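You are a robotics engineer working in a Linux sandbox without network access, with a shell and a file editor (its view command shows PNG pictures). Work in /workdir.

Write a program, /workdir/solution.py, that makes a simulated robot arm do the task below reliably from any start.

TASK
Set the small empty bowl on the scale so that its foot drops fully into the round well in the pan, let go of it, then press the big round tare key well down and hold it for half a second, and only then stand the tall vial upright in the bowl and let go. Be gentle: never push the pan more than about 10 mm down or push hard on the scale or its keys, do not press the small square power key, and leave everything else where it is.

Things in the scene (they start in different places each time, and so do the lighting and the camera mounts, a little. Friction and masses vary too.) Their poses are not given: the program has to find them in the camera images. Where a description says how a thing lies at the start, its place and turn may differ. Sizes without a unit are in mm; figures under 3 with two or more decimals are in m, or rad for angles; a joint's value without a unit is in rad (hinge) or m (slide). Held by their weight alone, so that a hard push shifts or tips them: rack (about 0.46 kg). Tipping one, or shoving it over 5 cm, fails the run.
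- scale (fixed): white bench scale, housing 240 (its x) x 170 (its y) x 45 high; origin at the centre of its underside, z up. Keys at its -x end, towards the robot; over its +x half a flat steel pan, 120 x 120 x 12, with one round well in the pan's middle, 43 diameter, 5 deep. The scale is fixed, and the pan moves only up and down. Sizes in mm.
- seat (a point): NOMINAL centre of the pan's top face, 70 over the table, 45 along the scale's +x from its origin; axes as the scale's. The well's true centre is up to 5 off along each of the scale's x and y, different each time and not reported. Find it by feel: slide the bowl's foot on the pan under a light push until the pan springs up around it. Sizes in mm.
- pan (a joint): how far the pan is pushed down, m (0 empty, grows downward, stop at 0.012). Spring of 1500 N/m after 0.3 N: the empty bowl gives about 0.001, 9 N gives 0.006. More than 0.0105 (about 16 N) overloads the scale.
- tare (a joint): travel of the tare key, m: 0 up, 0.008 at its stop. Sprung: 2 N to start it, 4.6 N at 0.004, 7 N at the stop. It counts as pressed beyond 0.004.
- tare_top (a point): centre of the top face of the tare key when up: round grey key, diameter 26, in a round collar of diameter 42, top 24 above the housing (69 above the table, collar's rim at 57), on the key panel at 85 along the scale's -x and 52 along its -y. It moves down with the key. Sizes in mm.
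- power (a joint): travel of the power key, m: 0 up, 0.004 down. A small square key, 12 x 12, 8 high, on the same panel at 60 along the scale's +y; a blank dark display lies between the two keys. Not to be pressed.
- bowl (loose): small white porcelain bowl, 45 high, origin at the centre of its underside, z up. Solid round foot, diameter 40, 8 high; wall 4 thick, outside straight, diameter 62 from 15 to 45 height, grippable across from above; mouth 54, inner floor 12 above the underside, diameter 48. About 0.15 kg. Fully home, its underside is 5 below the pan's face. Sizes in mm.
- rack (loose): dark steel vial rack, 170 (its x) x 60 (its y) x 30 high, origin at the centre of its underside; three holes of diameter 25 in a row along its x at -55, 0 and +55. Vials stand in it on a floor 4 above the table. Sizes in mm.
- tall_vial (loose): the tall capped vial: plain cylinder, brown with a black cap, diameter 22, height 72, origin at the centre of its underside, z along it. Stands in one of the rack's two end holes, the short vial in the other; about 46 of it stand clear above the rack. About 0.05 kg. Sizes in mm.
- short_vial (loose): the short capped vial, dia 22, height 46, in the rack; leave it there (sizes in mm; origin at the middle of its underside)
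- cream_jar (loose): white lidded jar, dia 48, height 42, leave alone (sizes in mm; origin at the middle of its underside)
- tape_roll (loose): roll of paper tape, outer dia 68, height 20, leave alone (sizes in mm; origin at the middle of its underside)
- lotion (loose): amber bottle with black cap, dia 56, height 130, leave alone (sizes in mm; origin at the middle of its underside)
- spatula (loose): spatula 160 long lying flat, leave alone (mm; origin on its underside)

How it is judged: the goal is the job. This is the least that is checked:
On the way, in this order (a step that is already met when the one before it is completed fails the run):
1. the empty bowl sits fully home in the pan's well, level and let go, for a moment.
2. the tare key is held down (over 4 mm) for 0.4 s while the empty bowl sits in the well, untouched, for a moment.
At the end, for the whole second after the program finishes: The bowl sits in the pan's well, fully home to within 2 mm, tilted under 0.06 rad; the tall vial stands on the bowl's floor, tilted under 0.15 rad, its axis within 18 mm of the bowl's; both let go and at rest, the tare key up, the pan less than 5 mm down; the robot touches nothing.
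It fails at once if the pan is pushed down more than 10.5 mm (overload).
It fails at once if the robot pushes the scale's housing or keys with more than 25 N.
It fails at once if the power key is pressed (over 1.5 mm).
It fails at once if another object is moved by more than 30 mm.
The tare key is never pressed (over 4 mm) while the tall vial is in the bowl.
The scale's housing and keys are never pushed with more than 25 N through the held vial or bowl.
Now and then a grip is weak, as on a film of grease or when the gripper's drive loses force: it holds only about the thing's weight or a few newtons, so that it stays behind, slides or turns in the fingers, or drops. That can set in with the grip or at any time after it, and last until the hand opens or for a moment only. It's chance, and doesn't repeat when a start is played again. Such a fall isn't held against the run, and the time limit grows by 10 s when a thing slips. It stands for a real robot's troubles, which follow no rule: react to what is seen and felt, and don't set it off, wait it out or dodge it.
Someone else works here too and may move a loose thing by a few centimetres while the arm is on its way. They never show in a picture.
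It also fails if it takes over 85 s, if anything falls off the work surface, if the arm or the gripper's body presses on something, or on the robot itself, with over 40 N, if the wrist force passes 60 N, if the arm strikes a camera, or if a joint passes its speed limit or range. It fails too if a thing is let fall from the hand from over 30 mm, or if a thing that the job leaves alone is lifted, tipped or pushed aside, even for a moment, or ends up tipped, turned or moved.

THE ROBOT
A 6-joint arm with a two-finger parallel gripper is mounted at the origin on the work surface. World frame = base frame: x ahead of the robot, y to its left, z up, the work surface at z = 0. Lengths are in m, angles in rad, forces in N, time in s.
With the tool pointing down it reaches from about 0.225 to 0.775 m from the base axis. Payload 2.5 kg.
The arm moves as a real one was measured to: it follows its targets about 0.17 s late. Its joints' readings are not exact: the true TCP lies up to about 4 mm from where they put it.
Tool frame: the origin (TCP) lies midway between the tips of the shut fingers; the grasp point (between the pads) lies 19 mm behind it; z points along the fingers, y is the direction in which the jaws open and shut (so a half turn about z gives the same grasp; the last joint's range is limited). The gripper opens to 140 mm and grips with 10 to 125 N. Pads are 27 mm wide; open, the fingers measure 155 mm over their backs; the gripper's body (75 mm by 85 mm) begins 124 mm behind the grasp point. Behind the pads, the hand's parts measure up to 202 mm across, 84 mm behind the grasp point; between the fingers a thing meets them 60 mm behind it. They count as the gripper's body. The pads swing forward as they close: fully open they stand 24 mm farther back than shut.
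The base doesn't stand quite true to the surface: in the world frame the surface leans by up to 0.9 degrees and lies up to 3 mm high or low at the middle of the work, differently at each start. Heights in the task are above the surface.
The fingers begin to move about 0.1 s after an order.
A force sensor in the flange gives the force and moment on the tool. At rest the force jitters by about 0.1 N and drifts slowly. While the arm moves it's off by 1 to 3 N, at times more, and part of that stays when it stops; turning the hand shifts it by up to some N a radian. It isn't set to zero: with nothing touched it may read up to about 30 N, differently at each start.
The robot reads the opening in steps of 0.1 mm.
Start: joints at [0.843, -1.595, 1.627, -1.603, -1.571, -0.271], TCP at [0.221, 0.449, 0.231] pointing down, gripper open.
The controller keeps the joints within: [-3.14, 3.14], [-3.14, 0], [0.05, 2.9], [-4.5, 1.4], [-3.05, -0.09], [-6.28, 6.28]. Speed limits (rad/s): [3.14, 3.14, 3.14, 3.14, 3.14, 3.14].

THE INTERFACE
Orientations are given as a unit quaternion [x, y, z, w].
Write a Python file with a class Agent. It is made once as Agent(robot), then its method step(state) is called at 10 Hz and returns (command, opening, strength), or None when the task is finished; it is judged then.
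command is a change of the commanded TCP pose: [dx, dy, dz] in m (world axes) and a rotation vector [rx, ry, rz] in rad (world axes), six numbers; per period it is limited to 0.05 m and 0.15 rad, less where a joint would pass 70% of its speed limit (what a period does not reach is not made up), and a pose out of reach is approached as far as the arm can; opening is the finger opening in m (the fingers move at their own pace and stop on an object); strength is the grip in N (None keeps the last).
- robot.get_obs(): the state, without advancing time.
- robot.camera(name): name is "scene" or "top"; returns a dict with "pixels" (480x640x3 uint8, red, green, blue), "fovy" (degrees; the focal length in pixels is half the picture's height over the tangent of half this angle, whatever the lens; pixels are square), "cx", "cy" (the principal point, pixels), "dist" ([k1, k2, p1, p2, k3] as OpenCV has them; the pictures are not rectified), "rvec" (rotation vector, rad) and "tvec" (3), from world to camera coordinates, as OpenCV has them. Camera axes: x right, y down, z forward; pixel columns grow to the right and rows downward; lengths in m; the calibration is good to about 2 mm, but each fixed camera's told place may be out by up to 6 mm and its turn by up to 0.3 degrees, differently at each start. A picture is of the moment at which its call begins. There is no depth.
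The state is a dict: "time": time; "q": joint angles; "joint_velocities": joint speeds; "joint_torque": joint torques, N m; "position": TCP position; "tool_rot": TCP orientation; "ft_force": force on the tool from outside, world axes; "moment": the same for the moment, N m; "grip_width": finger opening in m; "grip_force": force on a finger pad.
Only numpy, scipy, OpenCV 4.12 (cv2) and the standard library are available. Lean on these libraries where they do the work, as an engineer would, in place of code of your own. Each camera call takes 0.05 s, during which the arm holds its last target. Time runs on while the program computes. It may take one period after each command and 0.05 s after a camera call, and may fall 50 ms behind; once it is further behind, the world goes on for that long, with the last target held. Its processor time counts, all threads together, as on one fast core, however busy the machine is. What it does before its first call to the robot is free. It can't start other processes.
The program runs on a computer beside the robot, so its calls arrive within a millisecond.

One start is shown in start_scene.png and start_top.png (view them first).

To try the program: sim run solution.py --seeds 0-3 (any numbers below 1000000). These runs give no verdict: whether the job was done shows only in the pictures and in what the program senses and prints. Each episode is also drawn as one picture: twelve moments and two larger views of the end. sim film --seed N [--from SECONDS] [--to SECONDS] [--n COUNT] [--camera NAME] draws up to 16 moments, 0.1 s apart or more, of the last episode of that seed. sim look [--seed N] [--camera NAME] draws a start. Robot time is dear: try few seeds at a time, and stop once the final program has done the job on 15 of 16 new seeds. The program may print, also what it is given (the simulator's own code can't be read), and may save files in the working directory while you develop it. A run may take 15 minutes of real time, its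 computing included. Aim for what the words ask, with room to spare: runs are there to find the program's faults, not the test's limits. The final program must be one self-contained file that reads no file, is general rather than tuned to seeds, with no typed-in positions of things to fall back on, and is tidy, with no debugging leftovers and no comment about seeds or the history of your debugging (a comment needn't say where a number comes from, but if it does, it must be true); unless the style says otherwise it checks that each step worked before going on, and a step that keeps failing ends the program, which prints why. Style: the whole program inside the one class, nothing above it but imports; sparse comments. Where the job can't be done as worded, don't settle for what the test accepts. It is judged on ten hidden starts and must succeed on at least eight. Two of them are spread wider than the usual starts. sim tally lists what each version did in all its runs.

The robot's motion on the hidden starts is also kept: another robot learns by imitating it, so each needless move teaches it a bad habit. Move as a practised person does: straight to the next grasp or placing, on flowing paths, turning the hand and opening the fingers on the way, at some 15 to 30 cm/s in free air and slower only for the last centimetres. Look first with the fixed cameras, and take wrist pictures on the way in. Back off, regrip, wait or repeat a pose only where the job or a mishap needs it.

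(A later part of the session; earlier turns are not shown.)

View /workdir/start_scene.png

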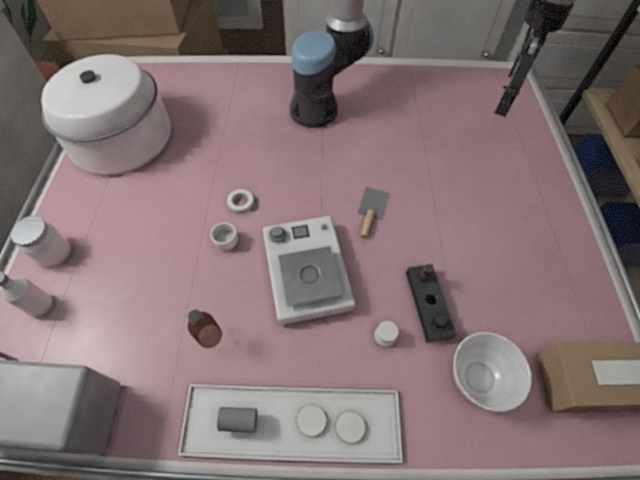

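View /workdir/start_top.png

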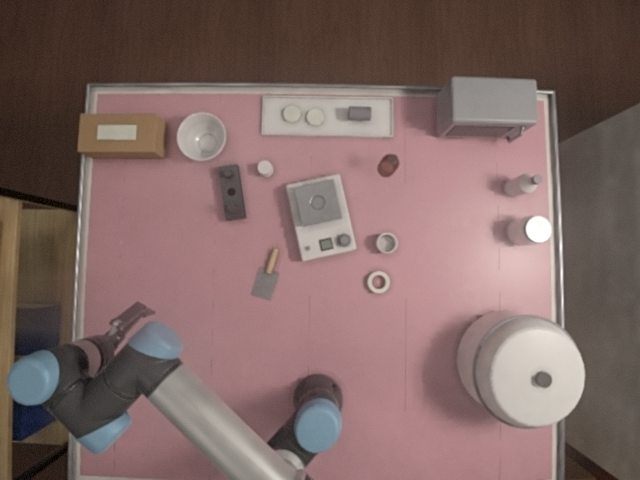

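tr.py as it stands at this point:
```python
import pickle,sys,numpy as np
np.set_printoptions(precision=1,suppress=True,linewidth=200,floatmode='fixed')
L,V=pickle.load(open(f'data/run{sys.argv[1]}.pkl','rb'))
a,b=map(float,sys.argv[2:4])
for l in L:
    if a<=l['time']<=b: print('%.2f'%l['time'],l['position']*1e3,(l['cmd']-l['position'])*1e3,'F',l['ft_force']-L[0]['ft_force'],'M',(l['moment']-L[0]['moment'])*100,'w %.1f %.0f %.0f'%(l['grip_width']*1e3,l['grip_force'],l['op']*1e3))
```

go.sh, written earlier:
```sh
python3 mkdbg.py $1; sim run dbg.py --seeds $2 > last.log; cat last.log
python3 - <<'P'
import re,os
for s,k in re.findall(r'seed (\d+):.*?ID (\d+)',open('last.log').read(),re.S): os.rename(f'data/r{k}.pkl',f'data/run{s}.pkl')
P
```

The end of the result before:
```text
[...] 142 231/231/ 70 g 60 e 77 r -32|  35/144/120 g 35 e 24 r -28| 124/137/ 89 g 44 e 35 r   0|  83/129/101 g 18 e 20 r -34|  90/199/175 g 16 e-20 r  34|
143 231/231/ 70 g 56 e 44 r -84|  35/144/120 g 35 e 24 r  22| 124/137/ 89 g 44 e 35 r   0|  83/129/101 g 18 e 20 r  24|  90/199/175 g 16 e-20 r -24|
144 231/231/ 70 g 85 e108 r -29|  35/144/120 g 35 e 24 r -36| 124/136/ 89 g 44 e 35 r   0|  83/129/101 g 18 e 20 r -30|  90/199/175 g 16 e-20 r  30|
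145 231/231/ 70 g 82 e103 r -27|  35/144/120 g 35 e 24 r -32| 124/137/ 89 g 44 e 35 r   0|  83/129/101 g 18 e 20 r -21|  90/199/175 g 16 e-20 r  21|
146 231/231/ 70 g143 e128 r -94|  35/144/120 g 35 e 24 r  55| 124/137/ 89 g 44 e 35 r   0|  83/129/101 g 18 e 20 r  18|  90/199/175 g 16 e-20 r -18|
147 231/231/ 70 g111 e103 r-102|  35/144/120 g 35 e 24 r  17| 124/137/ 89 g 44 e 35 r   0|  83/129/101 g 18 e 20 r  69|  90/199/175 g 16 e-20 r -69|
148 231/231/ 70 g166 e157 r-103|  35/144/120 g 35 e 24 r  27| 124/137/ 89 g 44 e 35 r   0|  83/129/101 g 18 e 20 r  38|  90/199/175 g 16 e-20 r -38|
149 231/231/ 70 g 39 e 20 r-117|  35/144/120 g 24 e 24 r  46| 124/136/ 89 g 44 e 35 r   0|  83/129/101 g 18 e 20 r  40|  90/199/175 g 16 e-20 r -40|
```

```bash
cd /workdir; for s in 109 116 149 1006; do sim run solution.py --seeds $s; done | grep -v -e "1 run" -e printed; sh go.sh solution.py 1004 | grep -v ID
```

```text
seed 109: ran (22.23 s, 0.28 s of it while the program computed)
  peaks (forces smoothed over 0.04 s; joint_speed as a share of its limit): {'wrist_N': 6.44, 'joint_speed': 0.42}
      5.0 s  gripped at 61.3 mm
      9.9 s  the foot dropped 3.9 mm into the well
     11.6 s  bowl let go 1.4 mm from the well's centre, match 0.50
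     13.3 s  tare key held at least 5.7 mm down with 6.2 N
     16.1 s  gripped at 20.0 mm
     20.9 s  vial in the bowl: match 0.51 upright, 0.39 leaning
     20.9 s  done
seed 109 drawn, picture: /workdir/pics/film_123_109.png
seed 116: ran (19.37 s, 0.28 s of it while the program computed)
  peaks (forces smoothed over 0.04 s; joint_speed as a share of its limit): {'wrist_N': 7.22, 'joint_speed': 0.33}
      2.9 s  gripped at 60.7 mm
      7.1 s  the foot dropped 4.4 mm into the well
      8.8 s  bowl let go 1.2 mm from the well's centre, match 0.53
     10.8 s  tare key held at least 5.8 mm down with 6.7 N
     13.2 s  gripped at 20.2 mm
     18.0 s  vial in the bowl: match 0.65 upright, 0.51 leaning
     18.0 s  done
seed 116 drawn, picture: /workdir/pics/film_124_116.png
seed 149: ran (23.94 s, 0.29 s of it while the program computed)
  peaks (forces smoothed over 0.04 s; joint_speed as a share of its limit): {'wrist_N': 7.6, 'joint_speed': 0.39}; upsets: ['bowl was moved 23 mm at 1.9 s']
      1.9 s  the bowl has moved by 23 mm
      3.4 s  gripped at 61.2 mm
     11.3 s  the foot is caught between the well's walls
     13.0 s  bowl let go 0.4 mm from the well's centre, match 0.60
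     15.2 s  tare key held at least 5.9 mm down with 6.7 N
     17.8 s  gripped at 20.1 mm
     22.6 s  vial in the bowl: match 0.74 upright, 0.62 leaning
     22.6 s  done
seed 149 drawn, picture: /workdir/pics/film_125_149.png
seed 1006: ran (20.67 s, 0.27 s of it while the program computed)
  peaks (forces smoothed over 0.04 s; joint_speed as a share of its limit): {'wrist_N': 6.81, 'joint_speed': 0.38}; upsets: ['bowl was moved 27 mm at 1.3 s']
      1.4 s  the bowl has moved by 27 mm
      3.0 s  gripped at 61.5 mm
      7.9 s  the foot dropped 4.3 mm into the well
      9.6 s  bowl let go 0.4 mm from the well's centre, match 0.53
     11.7 s  tare key held at least 5.7 mm down with 5.8 N
     14.4 s  gripped at 20.0 mm
     19.3 s  vial in the bowl: match 0.46 upright, 0.39 leaning
     19.3 s  done
seed 1006 drawn, picture: /workdir/pics/film_126_1006.png
seed 1004: ran (22.35 s, 0.3 s of it while the program computed)
  peaks (forces smoothed over 0.04 s; joint_speed as a share of its limit): {'wrist_N': 7.08, 'joint_speed': 0.32}; upsets: ['bowl was moved 32 mm at 1.4 s']
  printed:
      1.4 s  the bowl has moved by 32 mm
      3.1 s  gripped at 60.7 mm
      9.6 s  the foot is caught between the well's walls
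     11.3 s  bowl let go 1.2 mm from the well's centre, match 0.47
     13.6 s  tare key held at least 5.8 mm down with 6.2 N
     16.2 s  gripped at 20.2 mm
     21.0 s  vial in the bowl: match 0.64 upright, 0.48 leaning
     21.0 s  done
seed 1004 drawn, picture: /workdir/pics/film_127_1004.png
1 run
```

```bash
cd /workdir && cat solution.py
```

```bash
cd /workdir && python3 tr.py 1004 5.3 9.8; cat go.sh; sim tally
```

```text
from collections import deque

import cv2
import numpy as np
from scipy.interpolate import BPoly
from scipy.spatial.distance import cdist
from scipy.spatial.transform import Rotation


class Agent:
    """Seats the bowl in the scale's well, tares, then stands the tall vial in the bowl.

    Poses of things are kept as the scene camera sees them; self.bias, measured on the
    fingers on the way in, takes them to the robot's own coordinates.
    """

    MAP_CENTRE, MAP_HALF = (0.52, 0.0), (0.36, 0.6)
    SPEED, CREEP, STRENGTH = 0.28, 0.022, 30.0
    PAN, KEY, FLOOR = 0.070, 0.069, 0.076  # heights of the pan's face, the tare key and the seated bowl's floor
    BOWL, VIAL, MARGIN = 0.062, 0.022, 0.028  # diameters, and how much wider the fingers open
    BOWL_GRIP, VIAL_GRIP = 0.015, 0.044  # TCP above the held thing's underside
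    SPRING = 1500.0
    LEAN = 0.75  # tilt of a vial that has toppled against the bowl's rim
    TRIES = 5

    class Mishap(Exception):
        pass

    class Failure(Exception):
        pass

    def __init__(self, robot):
        cv2.setNumThreads(1)
        self.robot = robot
        self.job = self.run()
        self.opening = 0.14
        self.target = self.held = self.vial = None
        self.seated = self.placed = False
        self.raised = np.inf
        self.bias, self.sighting = np.zeros(2), np.zeros(2)
        self.velocity = np.zeros(3)
        self.wrenches = deque(maxlen=4)
        self.ground = self.bowl_level = 0.0

    def step(self, state):
        if self.target is None:
            self.target, self.sent = np.array(state["position"]), np.array(state["position"])
            self.rot = self.sent_rot = Rotation.from_quat(state["tool_rot"])
        self.state, self.position = state, np.array(state["position"])
        # Sideways force is read from the moment, which is far less noisy.
        self.wrenches.append(np.array([-state["moment"][1] / 0.3, state["moment"][0] / 0.3, state["ft_force"][2]]))
        try:
            next(self.job)
        except StopIteration:
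            return None
        except self.Failure as why:
            self.say(f"giving up: {why}")
            return None
        move = self.limit(self.target - self.sent, 0.049)
        spin = self.limit((self.rot * self.sent_rot.inv()).as_rotvec(), 0.145)
        self.sent = self.sent + move
        self.sent_rot = Rotation.from_rotvec(spin) * self.sent_rot
        return np.r_[move, spin], self.opening, self.STRENGTH

    def say(self, text):
        print(f"{self.state['time']:5.1f} s  {text}")

    # ---- the job

    def run(self):
        self.survey()
        yield from self.insist("seating the bowl", self.move_bowl, self.find_bowl)
        yield from self.insist("pressing the tare key", self.tare, self.leave_key)
        yield from self.insist("placing the vial", self.move_vial, self.find_vial)
        self.say("done")

    def insist(self, name, attempt, recover):
        for tries in range(self.TRIES):
            try:
                if tries:
                    yield from recover()
                yield from attempt()
                return
            except self.Mishap as why:
                self.say(f"{name}: {why}")
                self.velocity = np.zeros(3)
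                self.target = np.r_[(self.target + self.position)[:2] / 2, max(self.target[2], self.position[2])]
        yield from self.stand_back()
        raise self.Failure(f"{name} failed {self.TRIES} times")

    def move_bowl(self):
        yield from self.pick("bowl", self.bowl_level + self.BOWL_GRIP, self.bowl_level + 0.045, self.BOWL)
        yield from self.seat()
        yield from self.release(0.08)
        yield from self.travel(self.over_key(), self.rot, self.target[2] + 0.045, self.KEY + 0.02,
                               opening=0.0, end=self.CREEP, skip="key")
        self.check_bowl()

    def seat(self):
        rot = self.facing(self.well)
        axes = rot.as_matrix()[:2, :2]
        # Land a little short of the well, so that dropping into it is plain to feel.
        landing = self.well - 0.005 * axes[:, 0]
        z = self.PAN + self.BOWL_GRIP
        yield from self.travel(np.r_[landing - self.bias, z + 0.024], rot, self.target[2] + 0.02, z + 0.035,
                               end=self.CREEP)
        yield from self.creep(2)
        aloft = self.bowl_offset(axes)
        self.target[:2] = landing - aloft
        yield from self.creep(1)
        zero = yield from self.touch(z - 0.016)
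        face = yield from self.lean(zero, 4.5)
        if face < z - 0.012:
            raise self.Mishap("the bowl gives way in the fingers")
        offset = self.bowl_offset(axes, self.PAN - 0.003)
        centre = self.well - offset - axes[:, 1] * (axes[:, 1] @ (aloft - offset)) / 2

        for point in self.search_path(centre, axes):
            self.target[:2] = point
            yield
            self.check_grip()
            force = self.wrenches[-1] - zero
            sunk = face - self.position[2] - force[2] / self.SPRING
            if np.linalg.norm(force[:2]) > 5.5:
                yield from self.feel_walls(zero)
                self.say("the foot is caught between the well's walls")
                break
            if sunk > 0.0017:
                self.target[:2] = (self.position[:2] + point) / 2
                sunk = face - (yield from self.lean(zero, 4.0))
                if sunk > 0.008:
                    raise self.Mishap("the bowl gives way in the fingers")
                if sunk > 0.0035:
                    self.say(f"the foot dropped {1000 * sunk:.1f} mm into the well")
                    break
                face -= sunk / 2
        else:
            raise self.Mishap("the well was not found")

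    def search_path(self, centre, axes):
        """Through the expected centre, then round it in a spiral drawn out along the line of sight."""
        turns = np.linspace(0, 2, 150)
        angle = 2 * np.pi * turns
        spiral = np.c_[(0.004 + 0.0015 * turns) * np.cos(angle), (0.0018 + 0.0022 * turns) * np.sin(angle)]
        path = np.vstack([self.target[:2], centre, centre + spiral @ axes.T])
        run = self.arc_length(path)
        return np.transpose([np.interp(np.arange(0.001, run[-1], 0.001), run, c) for c in path.T])

    def feel_walls(self, zero):
        """Without a clear drop, the foot is in the well only if a wall stops it on the other side too."""
        way = (self.wrenches[-1] - zero)[:2]
        way, wall = way / np.linalg.norm(way), self.position[:2]
        self.target[:2] = wall
        for _ in range(12):
            self.target[:2] += 0.0006 * way
            yield
            if (zero - self.wrenches[-1])[:2] @ way > 4.5:
                self.target[:2] = (wall + self.position[:2]) / 2
                yield from self.lean(zero, 4.0)
                return
        raise self.Mishap("the foot is stuck but not in the well")

    def check_bowl(self):
        pose, score = self.fit(self.look("scene"), "bowl on scale", np.r_[self.well, 0], 0.012, lift=self.PAN - 0.006)
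        miss = np.linalg.norm(pose[:2] - self.well)
        self.say(f"bowl let go {1000 * miss:.1f} mm from the well's centre, match {score:.2f}")
        if score < 0.12 or miss > 0.0045:
            raise self.Mishap("the bowl does not sit in the well")
        self.seated = True

    def over_key(self):
        return np.r_[self.place(self.scale, -0.085, -0.052) - self.bias, self.KEY + 0.011]

    def tare(self):
        zero = yield from self.touch(self.KEY - 0.012, 0.015)
        # The key's top lies up to one 1.5 mm step above the first contact felt, so this stays short of its stop.
        top = self.contact
        pushes = []
        for _ in range(11):
            pushes.append((self.wrenches[-1] - zero)[2])
            if max(pushes) < 11:
                self.target[2] = max(top - 0.0061, self.target[2] - 0.002)
            elif pushes[-1] > 11:
                self.target[2] = self.position[2] + 0.0003
            yield
        depth, push = top - self.position[2], np.median(pushes[-5:])
        if depth < 0.0045 or push < 4.2:
            raise self.Mishap("the key did not go down")
        self.ground = top + 0.0007 - self.KEY
        self.say(f"tare key held at least {1000 * depth:.1f} mm down with {push:.1f} N")

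    def leave_key(self):
        self.target = self.over_key()
        yield from self.wait(8)

    def move_vial(self):
        if self.placed:
            return
        if self.vial is None:
            yield from self.pick("rack", self.ground + 0.004 + self.VIAL_GRIP, self.ground + 0.076, self.VIAL)
            rot = self.facing(self.well)
        else:
            rot = yield from self.pick_fallen_vial()
        goal = np.r_[self.well - self.scale_bias, self.ground + self.FLOOR] - rot.apply(self.load.mean(0))
        yield from self.travel(goal + [0, 0, 0.022], rot, self.target[2] + 0.042, goal[2] + 0.055, end=self.CREEP)
        yield from self.creep(3)
        while True:
            zero = yield from self.touch(goal[2] - 0.012)
            self.target[2] = self.position[2] - 0.0005
            yield
            if (self.wrenches[-1] - zero)[2] > 1.0:
                break
        yield from self.release(0.048)
        yield from self.stand_back()
        self.vial_in_bowl(self.look("scene"))
        if not self.placed:
            raise self.Mishap("the vial does not stand in the bowl")

    def vial_in_bowl(self, view):
        """The vial's foot and heading and its tilt, if brown glass shows in the bowl."""
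        red = cv2.blur(self.rectify(view, self.well, (0.04, 0.04), 0.11, 0.001)["red"], (9, 9))
        if red[15:-15, 15:-15].max() - np.median(red) < 0.045:
            return None
        upright, match = self.fit(view, "vial in bowl", np.r_[self.well, 0], 0.012, lift=self.FLOOR)
        feet = [np.r_[self.place(np.r_[self.well, yaw], -0.014, 0), yaw] for yaw in np.arange(12) * np.pi / 6]
        fits = [self.fit(view, "vial in bowl", p, 0.003, 0.24, self.FLOOR, True, self.LEAN) for p in feet]
        leaning, other = max(fits, key=lambda f: f[1])
        # A leaning vial shows most of its glass, so only a strong match counts as leaning.
        self.placed = other < (match + 0.72) / 2
        self.say(f"vial in the bowl: match {match:.2f} upright, {other:.2f} leaning")
        return (upright, 0.0) if self.placed else (leaning, self.LEAN)

    # ---- after a mishap

    def open_again(self, width):
        self.raised = np.inf
        yield from self.release(width + self.MARGIN)
        yield from self.wait(1)

    def look_again(self, find):
        """Take the hand out of the picture and return what `find` sees, once that lies still."""
        self.raised = np.inf
        yield from self.stand_back()
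        for swing in (0, -0.6 * np.sign(self.target[1])):
            if swing:
                aside = np.r_[self.turn(swing) @ self.target[:2], self.target[2]]
                yield from self.travel(aside, self.facing(aside), 0, 0)
            last = None
            for _ in range(12):
                yield from self.wait(2)
                found = find(self.look("scene"))
                if found is None:
                    break
                if last is not None and np.linalg.norm(found[0][:2] - last[0][:2]) < 0.002:
                    return found
                last = found
        raise self.Failure("it has fallen where it cannot be seen or picked up")

    def find_bowl(self):
        if self.raised < 0.06 and not self.bowl_level:
            yield from self.open_again(self.BOWL)
            if self.track(self.look("scene"), "bowl"):
                return
        self.bowl, self.match["bowl"], self.bowl_level = yield from self.look_again(self.standing_bowl)

    def standing_bowl(self, view):
        patch = self.rectify(view, self.MAP_CENTRE, self.MAP_HALF, 0.03, 0.004)
        grey = np.clip(1.5 - 2 * patch["red"] / np.nanmedian(patch["red"]), 0, 1)
        guesses = [("bowl", guess, 0.018, 0.0) for guess in self.candidates(grey, patch, (0.034, 0), [0], 8)]
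        guesses += [("bowl on scale", np.r_[self.place(self.scale, x, 0), 0], reach, level)
                    for x, reach, level in ((0.045, 0.06, self.PAN - 0.003), (-0.07, 0.08, 0.045))]
        found = []
        for kind, guess, reach, level in guesses:
            pose, score = self.fit(view, kind, guess, reach, lift=level, coarse=True)
            if score > 0.2 and abs(self.level(pose) - level) < 0.01:
                # Whatever looked like this at the start, other than the bowl, is something else.
                before = self.fit(self.start_view, kind, pose, 0.002, lift=level)[1]
                if score > before + 0.15 or np.linalg.norm(pose[:2] - self.bowl_start[:2]) < 0.02:
                    found.append((pose, score, level))
        return max(found, key=lambda f: f[1], default=None)

    def find_vial(self):
        if self.raised < 0.042 and self.vial is None:
            yield from self.open_again(self.VIAL)
        else:
            pose, level, tilt = yield from self.look_again(self.vial_anywhere)
            self.vial = None if level is None else (pose, level, tilt)

    def vial_anywhere(self, view):
        """The vial's foot and heading, the height it rests at (None in its hole) and its tilt."""
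        in_bowl = self.vial_in_bowl(view)
        if in_bowl:
            return in_bowl[0], self.FLOOR, in_bowl[1]
        now, start = (self.rectify(v, self.MAP_CENTRE, self.MAP_HALF, 0.011, 0.004) for v in (view, self.start_view))
        self.hide_hand(view, now, 0.011)
        darker = np.clip((start["light"] - now["light"]) / 0.25, 0, 1)
        browner = np.clip((now["yellow"] - start["yellow"] + (now["red"] - start["red"]) / 2) / 0.08, 0, 1)
        glass, hole, found = np.nan_to_num(darker * browner), self.place(self.rack, self.tall_end, 0), []
        for x, y, yaw in self.candidates(glass, now, (0.028, 0.011), np.arange(0, np.pi, 0.26), 2, 0.25):
            for level in (0.0, 0.03, 0.045, self.PAN):
                middle, foot = (self.cast(view["eye"], np.array([[x, y, 0.011]]), level + z)[0] for z in (0.011, 0.03))
                guesses = [(np.r_[self.place(np.r_[middle, a], -0.03, 0), a], np.pi / 2) for a in (yaw, yaw + np.pi)]
                if self.level(middle) == level and np.linalg.norm(foot - hole) > 0.02:
                    for guess, tilt in guesses + [(np.r_[foot, 0], 0.0)]:
                        pose, score = self.fit(view, "vial", guess, 0.012, 0.15 * tilt, level, True, tilt)
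                        found.append((score - 0.1 * (tilt == 0), pose, level, tilt))
        score, *best = max(found, key=lambda f: f[0], default=(0,))
        if score > 0.35:
            return best
        if self.brown(view, self.rack, self.tall_end) > 0.7 * self.vial_brown:
            return self.rack, None, 0.0
        return None

    def level(self, point):
        """The height of the surface at a point."""
        for centre, yaw, size, height in ((self.well, self.scale[2], (0.06, 0.06), self.PAN),
< truncated lines 317-638 >
...r r in red]
        top, grey = maps[0], greys[0]

        def best(kind, images, size, yaws, count):
            swing = 0.12 * (len(yaws) > 1)
            fits = [[self.fit(v, kind, guess, 0.018, swing) for v in views]
                    for image in images for guess in self.candidates(image, top, size, yaws, count)]
            (above, one), (aslant, two) = max(fits, key=lambda f: f[0][1] + f[1][1])
            if one + two < 0.5:
                raise self.Failure(f"the {kind} is not to be seen")
            self.match[kind] = two
            return above, aslant

        self.match = {}
        scale = best("scale", [grey], (0.12, 0.085), np.arange(-1.4, 1.41, 0.2), 1)
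        rack = best("rack", [(g + d) / 2 for g, d in zip(greys, dark)], (0.085, 0.03), np.arange(-1.5, 1.6, 0.2), 2)
        bowl = best("bowl", greys, (0.032, 0), [0], 6)
        well = [self.fit(v, "well", np.r_[self.place(p, 0.045, 0), 0], 0.009)[0][:2] for v, p in zip(views, scale)]
        self.scale, self.rack, self.bowl, self.well = scale[1], rack[1], bowl[1], well[1]
        self.bias = self.scale_bias = (well[1] - well[0]) / 2
        self.tall_end = max((-0.055, 0.055), key=lambda end: sum(self.brown(v, p, end) for v, p in zip(views, rack)))
        self.bowl_start, self.vial_brown = self.bowl, self.brown(views[1], self.rack, self.tall_end)

        # Everything else that stands on the table, with a generous height.
        cells = top["corner"] + top["cell"] * np.indices(grey.shape).transpose(1, 2, 0)
        taken = (grey > 0.6) | (red[0] > 1.35) | (top["yellow"] > np.median(top["yellow"]) + 0.1)
        for pose, size in ((scale[0], (0.135, 0.1)), (rack[0], (0.105, 0.05)), (bowl[0], (0.044, 0.044))):
            taken &= (np.abs((cells - pose[:2]) @ self.turn(pose[2])) > size).any(-1)
        taken = cv2.morphologyEx(taken.astype(np.uint8), cv2.MORPH_OPEN, np.ones((2, 2)))
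        _, labels, stats, _ = cv2.connectedComponentsWithStats(taken)
        bulky = (stats[:, cv2.CC_STAT_AREA] * top["cell"] ** 2 > 0.012)[labels] & (taken > 0)
        height = np.where(bulky, 0.09, 0.043)
        rows = np.dstack([cells + self.bias, np.full(grey.shape, 0.005), height])[::2, ::2][taken[::2, ::2] > 0]
        amber = sum(d * np.clip((r - 0.9) * 3, 0, 1) * (m["yellow"] < 0.2) for d, r, m in zip(dark, red, maps)) * ~bulky
        lotion = self.candidates(amber, top, (0.028, 0), [0], 1)[0]
        lotion = self.fit(views[1], "lotion", lotion, 0.024)[0][:2] - self.bias
        self.clutter = np.vstack([rows[np.linalg.norm(rows[:, :2] - lotion, axis=1) > 0.06], [*lotion, 0.03, 0.13]])

    def brown(self, view, rack, end):
        """How much brown glass shows just above one of the rack's end holes."""
        spot = self.cast(view["eye"], np.r_[self.place(rack, end, 0), 0.038][None], 0.03)[0]
        return self.rectify(view, spot, (0.006, 0.006), 0.03, 0.001)["red"].mean()

    def track(self, view, kind):
        """Follow a thing that someone may have moved; returns whether it was seen."""
        old, last = getattr(self, kind), self.sighting
        swing, end, sure = (0.08, self.tall_end, 0.8) if kind == "rack" else (0.0, 0.0, 0.7)
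        pose, score = self.fit(view, kind, old, 0.006, swing)
        if score < 0.75 * self.match[kind]:
            pose, score = self.fit(view, kind, old, 0.06, 4 * swing, coarse=True)
        seen = score > sure * self.match[kind]
        self.sighting = self.place(pose, end, 0)
        moved = np.linalg.norm(self.sighting - self.place(old, end, 0))
        # The dark arm can pass for the dark rack in one picture, but not at one place in two.
        if seen and moved > 0.004 and (kind == "bowl" or np.linalg.norm(self.sighting - last) < 0.004):
            self.say(f"the {kind} has moved by {1000 * moved:.0f} mm")
            setattr(self, kind, pose)
        return seen

    def calibrate(self, view):
        state = view["state"]
        if abs(state["grip_width"] - self.opening) < 0.003:
            tcp = np.array(state["position"])
            pose, score = self.fit(view, "pads", np.r_[tcp[:2] + self.bias, 0], 0.012, lift=tcp[2])
            if score > 0.4:
                self.biases.append(pose[:2] - tcp[:2])
                if len(self.biases) > 1:
                    self.bias = np.median(self.biases[-5:], axis=0)

    def bowl_offset(self, axes, lift=None):
        """Where the held bowl is seen, less the TCP; across the jaws the fingers show it as well."""
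        view = self.look("scene")
        tcp = np.array(view["state"]["position"])
        pads, score = self.fit(view, "pads", np.r_[tcp[:2] + self.bias, 0], 0.009, lift=tcp[2])
        if score > 0.35:
            self.bias = self.scale_bias = pads[:2] - tcp[:2]
        lift = lift or tcp[2] - self.BOWL_GRIP
        bowl, score = self.fit(view, "bowl on scale", np.r_[tcp[:2] + self.bias, 0], 0.009, lift=lift)
        along, across = (bowl[:2] - tcp[:2] - self.bias) @ axes
        return self.bias + axes @ [along, across / 2] * (score > 0.15)

    def candidates(self, image, patch, size, yaws, count, least=-1.0):
        """Poses at which a filled rectangle or disc with a clear margin fits the image best."""
        cell = patch["cell"]
        n = int(np.hypot(*size) / cell) + 5
        grid = np.mgrid[-n:n + 1, -n:n + 1].transpose(1, 2, 0) * cell
        best, angle = np.full(image.shape, -9, np.float32), np.zeros(image.shape)
        for yaw in yaws:
            depth = (np.abs(grid @ self.turn(yaw)) - size).max(-1) if size[1] else np.linalg.norm(grid, axis=-1) - size[0]
            inside, margin = depth < 0, (depth > 0.003) & (depth < 0.014)
            score = cv2.filter2D(np.float32(image), -1, np.float32(inside / inside.sum() - margin / margin.sum()))
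            angle[score > best] = yaw
            best = np.maximum(best, score)
        found = []
        while len(found) < count and best.max() > least:
            i, j = np.unravel_index(best.argmax(), best.shape)
            found.append(np.r_[patch["corner"] + cell * np.array([i, j]), angle[i, j]])
            cv2.circle(best, (int(j), int(i)), int(0.04 / cell), -9, -1)
        return found

    def fit(self, view, kind, pose, reach, swing=0.0, lift=0.0, coarse=False, tilt=0.0):
        """The pose near the given one at which a thing's edges match the picture best, and the match."""
        pose = np.array(pose, float)
        eye = np.r_[self.turn(-pose[2]) @ (view["eye"][:2] - pose[:2]), view["eye"][2] - lift]
        z, cues = self.model(kind, eye, view["state"], tilt)
        half = max(np.linalg.norm(c[1], axis=1).max() for c in cues) + reach + 0.015
        patch = self.rectify(view, pose[:2], (half, half), z + lift, 0.0015 if half > 0.08 else 0.001)
        if kind != "pads":
            self.hide_hand(view, patch, z + lift)
        step = np.array([0.005, 0.005, 0.08] if coarse else [0.003, 0.003, 0.04])
        counts = np.ceil(np.array([reach, reach, swing]) / step)
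        for level in range(5):
            grid = np.meshgrid(*(np.arange(-n, n + 1) * s for n, s in zip(counts, step)), indexing="ij")
            poses = pose + np.stack(grid, -1).reshape(-1, 3)
            at = np.float32((poses[:, :2] - patch["corner"]) / patch["cell"])
            turn = np.float32(np.c_[np.cos(poses[:, 2]), np.sin(poses[:, 2])] / patch["cell"])
            total, seen = 0, 0
            for channel, high, low, contrast in cues:
                every = 3 if coarse and level == 0 else 1
                x, y = np.float32(np.vstack([high[::every], low[::every]])).T
                values = cv2.remap(patch[channel], at[:, 1:] + turn @ [y, x], at[:, :1] + turn @ [x, -y], cv2.INTER_LINEAR)
                votes = np.tanh(np.subtract(*np.hsplit(values, 2)) / contrast)
                total = total + np.nansum(votes, axis=1) / votes.shape[1]
                seen = seen + np.isfinite(votes).mean(1)
            score = total / np.maximum(seen, 0.6 * len(cues))
            pose = poses[np.argmax(score)]
            step, counts = step / 2, np.minimum(counts, 2 - (swing > 0 and level > 0))
        return pose, float(score.max())

    def model(self, kind, eye, state, tilt):
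        """A thing's reference height and its cues: (channel, higher points, lower points, contrast)."""
        def rings(z, *radii):
            return (self.circle(r, z)[:, :2] for r in radii)

        if kind == "scale":
            z = 0.045
            inner, outer = self.edge(eye, self.box(0.12, 0.085, 0, z), z, 0.004, 96)
            key_in, key_out = self.edge(eye, self.circle(0.021, 0.052) + [-0.085, -0.052, 0], z, n=24)
            return z, [("red", outer, inner, 0.2), ("light", key_out, key_in, 0.3)]
        if kind == "well":
            ring, inner, outer = rings(self.PAN, 0.0207, 0.0167, 0.0247)
            return self.PAN, [("light", inner, ring, 0.1), ("light", outer, ring, 0.1)]
        if kind == "rack":
            z = 0.03
            inner, outer = self.edge(eye, self.box(0.085, 0.03, 0, z), z, n=96)
            hole_in, hole_out = self.edge(eye, self.circle(0.0125, z), z, n=32)
            return z, [("red", outer, inner, 0.3), ("light", outer, inner, 0.6), ("light", hole_out, hole_in, 0.4)]
        if kind == "lotion":
            inner, outer = self.edge(eye, np.vstack([self.circle(0.028, 0), self.circle(0.028, 0.1)]), 0.05, 0.004)
            return 0.05, [("light", outer, inner, 0.5)]
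        if kind.startswith("vial"):
            def part(radius, *lengths):
                points = np.vstack([self.circle(radius, length, 16) for length in lengths])
                return Rotation.from_euler("y", tilt).apply(points) + [0, 0, 0.011 * np.sin(tilt)]

            z = part(0, 0.036)[0, 2]
            inner, outer = self.edge(eye, part(0.011, 0, 0.072), z)
            glass, cap = (self.cast(eye, part(0.005, length), z) for length in (0.025, 0.068))
            if kind == "vial":
                return z, [("light", outer, inner, 0.4)] * 2 + [("red", glass, cap, 0.2)]
            glass_in, glass_out = self.edge(eye, part(0.009, 0, 0.04), z, 0.006)
            return z, [("light", outer, inner, 0.4), ("red", glass_in, glass_out, 0.12), ("red", glass, cap, 0.2)]
        if kind == "pads":
            cues = []
            for pad in self.hand_solids(state["grip_width"])[:2]:
                pad = Rotation.from_quat(state["tool_rot"]).apply(pad)
                inner, outer = self.edge(eye, pad, 0, n=48)
                root, tip = self.cast(eye, np.array([pad[::2].mean(0), pad[1::2].mean(0)]), 0)
                free = (inner - root) @ (tip - root) > 0.35 * np.sum((tip - root) ** 2)
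                cues.append(("light", outer[free], inner[free], 0.6))
            return 0, cues
        z = 0.045
        solid = np.vstack([self.circle(0.031, z), self.circle(0.031, 0.015), self.circle(0.02, 0)])
        inner, outer = self.edge(eye, solid, z)
        rim, mouth, beyond, middle = rings(z, 0.029, 0.024, 0.034, 0.008)
        cues = [("light", rim, mouth, 0.25), ("light", rim, beyond, 0.25)]
        if kind == "bowl on scale":
            return z, cues + [("yellow", inner, outer, 0.04)]
        # The table shows through the middle of the tape roll, which otherwise looks much like the bowl.
        return z, cues + [("red", outer, inner, 0.2), ("red", mouth, middle, 0.15)]

    # ---- pictures

    def look(self, name):
        state = self.robot.get_obs()
        cam = self.robot.camera(name)
        f = cam["pixels"].shape[0] / 2 / np.tan(np.radians(cam["fovy"]) / 2)
        rot = cv2.Rodrigues(np.asarray(cam["rvec"], float))[0]
        return dict(cam, rot=rot, eye=-rot.T @ cam["tvec"], state=state,
                    K=np.array([[f, 0, cam["cx"]], [0, f, cam["cy"]], [0, 0, 1]]))

    @staticmethod
    def rectify(view, centre, half, z, cell):
        """The picture laid on the plane at height z: rows run along x, columns along y."""
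        nx, ny = (2 * int(round(h / cell)) + 1 for h in half)
        corner = np.array([centre[0] - cell * (nx // 2), centre[1] - cell * (ny // 2), z])
        rot = view["rot"]
        plane = np.c_[rot[:, 1] * cell, rot[:, 0] * cell, rot @ corner + view["tvec"]]
        maps = cv2.initUndistortRectifyMap(view["K"], view["dist"], np.linalg.inv(plane), np.eye(3), (ny, nx), cv2.CV_32FC1)
        rgb = np.float32(cv2.remap(view["pixels"], *maps, cv2.INTER_CUBIC, borderMode=cv2.BORDER_REPLICATE))
        r, g, b = cv2.split(cv2.GaussianBlur(rgb, (0, 0), max(0.0008 / cell, 0.6)))
        light = 0.3 * r + 0.59 * g + 0.11 * b + 7
        return dict(light=np.log(light + 15), red=(r - g) / light, yellow=(g - b) / light, corner=corner[:2], cell=cell)

    def hide_hand(self, view, patch, z):
        state = view["state"]
        rot, mask = Rotation.from_quat(state["tool_rot"]), np.zeros(patch["light"].shape, np.uint8)
        for solid in self.hand_solids(state["grip_width"]):
            shade = self.cast(view["eye"], rot.apply(solid) + state["position"], z) + self.bias
            cv2.fillConvexPoly(mask, cv2.convexHull(np.int32((shade - patch["corner"])[:, ::-1] / patch["cell"])), 1)
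        for channel in ("light", "red", "yellow"):
            patch[channel][mask > 0] = np.nan

    def edge(self, eye, points, z, gap=0.003, n=64):
        """Points just inside and just outside the outline of a convex solid."""
        hull = cv2.convexHull(np.float32(self.cast(eye, points, z)))[:, 0].astype(float)
        hull = np.vstack([hull, hull[:1]])
        run = self.arc_length(hull)
        s = (np.arange(n) + 0.5) * run[-1] / n
        i = np.searchsorted(run, s) - 1
        along = (hull[i + 1] - hull[i]) / (run[i + 1] - run[i])[:, None]
        on, out = hull[i] + along * (s - run[i])[:, None], along[:, ::-1] * [gap, -gap]
        return on - out, on + out

    # ---- geometry

    @staticmethod
    def cast(eye, points, z):
        """Where the rays from the eye through the points meet the plane at height z."""
        return eye[:2] + (points[:, :2] - eye[:2]) * ((z - eye[2]) / (points[:, 2:] - eye[2]))

    @staticmethod
    def turn(yaw):
        return np.array([[np.cos(yaw), -np.sin(yaw)], [np.sin(yaw), np.cos(yaw)]])

    def place(self, pose, x, y):
        return pose[:2] + self.turn(pose[2]) @ [x, y]

    @staticmethod
    def circle(radius, z, n=48):
        a = np.linspace(0, 2 * np.pi, n, endpoint=False)
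        return np.c_[radius * np.cos(a), radius * np.sin(a), np.full(n, z)]

    @staticmethod
    def box(half_x, half_y, low, high):
        return np.array([[x, y, z] for x in (-half_x, half_x) for y in (-half_y, half_y) for z in (low, high)])

    @staticmethod
    def arc_length(path):
        return np.r_[0, np.cumsum(np.linalg.norm(np.diff(path, axis=0), axis=1) + 1e-9)]

    @staticmethod
    def ease(u):
        """The share of the hand's turn made after a share of the arch."""
        return np.clip(u / 0.88, 0, 1)

    @staticmethod
    def limit(v, most):
        return v * min(1.0, most / (np.linalg.norm(v) + 1e-12))
```

```text
5.30 [577.8  -9.0 124.7] [  1.4  -6.5 -15.7] F [-1.2 -2.2 -0.6] M [-21.9  -4.8  -1.6] w 60.7 30 51
5.40 [578.7 -13.4 117.6] [  0.5  -2.1 -10.8] F [-1.2 -2.7 -2.0] M [-10.8  -5.6  -0.8] w 60.7 30 51
5.50 [578.9 -14.8 112.0] [ 0.3 -0.7 -7.4] F [-1.9 -1.2 -1.5] M [-6.9 -2.5 -0.8] w 60.7 30 51
5.60 [579.0 -15.3 108.5] [ 4.0  4.0 -6.1] F [-0.5 -1.6 -2.5] M [-3.8 -2.9 -0.3] w 60.7 30 51
5.75 [579.4 -15.0 105.2] [ 3.7  3.8 -5.0] F [-1.7 -1.5 -1.4] M [-13.2   4.0  -1.9] w 60.7 30 51
5.85 [581.3 -13.1 103.3] [ 1.8  1.9 -5.3] F [-0.5 -0.9 -0.9] M [-2.7 -7.7 -0.4] w 60.7 30 51
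5.95 [582.4 -11.8 101.2] [ 0.7  0.6 -5.4] F [-0.7 -1.0 -1.6] M [-3.5 -6.5 -2.2] w 60.7 30 51
6.05 [582.8 -11.4  99.1] [ 0.3  0.2 -5.5] F [-1.0 -1.1 -1.1] M [-3.8 -5.7 -1.0] w 60.7 30 51
6.15 [582.9 -11.3  96.9] [ 0.2  0.0 -5.5] F [-1.4 -2.2 -1.3] M [-5.9 -3.8 -1.0] w 60.7 30 51
6.25 [582.9 -11.2  94.7] [ 0.1 -0.0 -5.5] F [-1.6 -0.6 -1.4] M [-4.8 -3.0  0.0] w 60.7 30 51
6.35 [582.9 -11.2  92.5] [ 0.1 -0.0 -5.5] F [-0.9 -1.2 -2.1] M [-6.3 -3.6 -0.1] w 60.7 30 51
6.45 [583.0 -11.2  90.3] [ 0.1 -0.0 -5.5] F [-0.3 -1.3 -1.9] M [-4.6 -1.9 -0.7] w 60.7 30 51
6.55 [582.9 -11.2  88.1] [ 0.1 -0.0 -5.5] F [-0.9 -0.9 -1.9] M [-5.2 -3.5  1.0] w 60.7 30 51
6.65 [583.0 -11.2  85.9] [ 0.1 -0.0 -5.5] F [-1.1 -1.4 -1.6] M [-5.8 -2.5 -0.8] w 60.7 30 51
6.75 [583.0 -11.2  83.7] [ 0.1 -0.0 -5.5] F [-1.6 -1.0 -1.6] M [-4.8 -2.6 -0.1] w 60.7 30 51
6.85 [582.9 -11.2  81.5] [ 0.1 -0.0 -5.5] F [-1.2 -1.0 -1.5] M [-5.6 -2.4 -0.4] w 60.7 30 51
6.95 [582.9 -11.2  79.3] [ 0.1 -0.0 -5.5] F [-0.9 -0.8 -0.8] M [-5.8 -4.3  1.3] w 60.7 30 51
7.05 [583.0 -11.2  77.1] [ 0.1 -0.0 -5.5] F [-1.3 -1.3  0.3] M [-1.6  3.1  0.2] w 60.7 31 51
7.15 [583.1 -11.2  75.1] [-0.0 -0.0 -0.3] F [-1.8 -0.8  3.0] M [ 2.0 22.4  1.2] w 60.7 31 51
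7.25 [583.1 -11.2  73.5] [-0.1 -0.0  0.8] F [-1.8 -0.8  4.6] M [ 4.9 26.4  1.5] w 60.7 31 51
7.35 [583.2 -11.2  74.1] [-1.0  0.0  0.3] F [-2.0 -0.9  3.4] M [ 4.8 27.4  2.3] w 60.7 31 51
7.50 [583.1 -11.3  74.5] [-0.1  0.2 -0.2] F [-1.1 -1.4  2.8] M [-0.1 -8.4 -0.3] w 60.7 31 51
7.60 [582.9 -11.3  74.7] [ 1.2  0.4 -0.3] F [-0.2 -1.2  2.8] M [ -8.5 -32.9  -2.6] w 60.7 31 51
7.70 [583.1 -11.2  74.6] [ 2.0  0.4 -0.3] F [-2.0 -1.9  2.8] M [-19.1  27.8  -0.6] w 60.7 31 51
7.80 [583.7 -11.1  74.6] [ 2.3  0.4 -0.2] F [-1.9 -1.3  2.5] M [-9.3 25.8  0.3] w 60.7 31 51
7.90 [584.6 -10.9  74.6] [ 1.2 -0.7 -0.2] F [-2.4 -1.8  2.5] M [-7.5 25.9 -1.0] w 60.7 31 51
8.00 [585.5 -10.9  74.6] [-0.4 -1.5 -0.2] F [-2.7 -1.5  2.7] M [ 2.7 28.3 -0.8] w 60.7 31 51
8.10 [585.6 -11.2  74.5] [-1.3 -1.7 -0.1] F [-3.1  0.3  2.7] M [51.3 57.2  1.1] w 60.7 31 51
8.20 [585.4 -11.7  74.5] [-2.0 -1.6 -0.1] F [-2.1  0.9  2.1] M [76.2 22.5 -0.7] w 60.7 31 51
8.30 [584.8 -12.2  74.6] [-2.4 -1.3 -0.2] F [-0.7  2.4  2.2] M [ 84.1 -15.8   1.0] w 60.7 31 51
8.40 [584.1 -12.6  74.6] [-2.7 -1.1 -0.2] F [0.2 2.4 1.7] M [114.6 -42.7   0.4] w 60.7 31 51
8.50 [583.4 -12.7  74.7] [ 0.3  0.5 -0.3] F [1.9 4.2 1.6] M [174.5 -89.2  -0.3] w 60.7 31 51
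8.60 [583.0 -12.6  74.8] [ 0.9  1.0 -0.4] F [3.9 3.8 1.9] M [ 175.6 -157.9    0.8] w 60.7 31 51
8.70 [583.3 -12.3  74.7] [ 0.9  1.3 -0.3] F [0.2 0.3 2.3] M [ 51.1 -19.7  -0.5] w 60.7 31 51
8.80 [583.6 -12.1  74.6] [ 0.8  1.5 -0.2] F [-1.4 -2.2  2.5] M [-21.8  19.8  -1.0] w 60.7 31 51
8.90 [584.1 -11.6  74.6] [ 0.6  1.6 -0.2] F [-2.1 -2.4  2.5] M [-28.8  11.8  -2.4] w 60.7 31 51
9.00 [584.4 -11.0  74.6] [ 0.5  1.6 -0.2] F [-1.6 -2.4  2.6] M [-29.8   8.7  -1.6] w 60.7 31 51
9.10 [584.7 -10.5  74.6] [ 0.5  1.6 -0.2] F [-1.7 -2.9  2.8] M [-28.8   8.6  -1.7] w 60.7 31 51
9.20 [584.9  -9.9  74.6] [ 0.5  1.6 -0.2] F [-1.3 -2.2  2.7] M [-31.5   7.6  -0.3] w 60.7 31 51
9.30 [585.1  -9.5  74.6] [ 0.6  1.7 -0.2] F [-2.7 -4.2  3.2] M [-96.0  39.6  -3.2] w 60.7 31 51
9.40 [585.2  -9.4  74.6] [-1.1 -2.0  0.2] F [-4.1 -7.3  3.1] M [-183.1   83.3   -5.0] w 60.7 31 51
9.50 [585.2  -9.5  74.6] [-1.3 -2.3  0.2] F [-3.6 -6.5  3.1] M [-170.0   83.4   -2.8] w 60.7 31 51
9.60 [584.9 -10.1  74.8] [-1.0 -1.7 -0.1] F [-0.9 -1.0  2.5] M [ 26.9 -19.1  -2.5] w 60.7 31 80
9.70 [584.5 -11.1  74.9] [-0.5 -0.7 -0.2] F [-0.4 -0.5  2.2] M [ 23.0 -18.4  -0.9] w 60.7 31 80
9.80 [584.1 -11.6  74.8] [-0.1 -0.2  7.0] F [-0.8 -0.9  0.1] M [-6.7 -2.5 -2.7] w 79.4 0 80
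python3 mkdbg.py $1 $3 $4 $5; sim run dbg.py --seeds $2 > last.log; cat last.log
python3 - <<'P'
import re,os
for s,k in re.findall(r'seed (\d+):.*?ID (\d+)',open('last.log').read(),re.S): os.rename(f'data/r{k}.pkl',f'data/run{s}.pkl')
P
versions 1-7: 102 runs
version 8, dbg.py: 4 runs, on seeds 22-25; peak wrist force 12 N, highest fall 130 mm, largest shift of a thing to be left alone 0 mm
version 9, dbg.py: 1 runs, on seeds 24; peak wrist force 13 N, highest fall 132 mm, largest shift of a thing to be left alone 0 mm
version 10, dbg.py: 1 runs, on seeds 19; peak wrist force 7 N, highest fall 0 mm, largest shift of a thing to be left alone 2 mm
version 11, dbg.py: 1 runs, on seeds 22; peak wrist force 7 N, highest fall 44 mm, largest shift of a thing to be left alone 0 mm
version 12, dbg.py: 1 runs, on seeds 26; peak wrist force 6 N, highest fall 32 mm, largest shift of a thing to be left alone 0 mm
version 13, dbg.py: 1 runs, on seeds 27; peak wrist force 7 N, highest fall 0 mm, largest shift of a thing to be left alone 0 mm
version 14, dbg.py: 1 runs, on seeds 28; peak wrist force 7 N, highest fall 18 mm, largest shift of a thing to be left alone 0 mm
version 15, dbg.py: 1 runs, on seeds 27; peak wrist force 7 N, highest fall 0 mm, largest shift of a thing to be left alone 0 mm
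version 16, dbg.py: 1 runs, on seeds 29; peak wrist force 6 N, highest fall 0 mm, largest shift of a thing to be left alone 0 mm
version 17, solution.py: 8 runs, on seeds 1000-1007; peak wrist force 9 N, highest fall 0 mm, largest shift of a thing to be left alone 12 mm
version 18, solution.py as it stands: 4 runs, on seeds 109,116,149,1006; peak wrist force 8 N, highest fall 0 mm, largest shift of a thing to be left alone 0 mm
version 19, dbg.py: 1 runs, on seeds 1004; peak wrist force 7 N, highest fall 0 mm, largest shift of a thing to be left alone 0 mm
```

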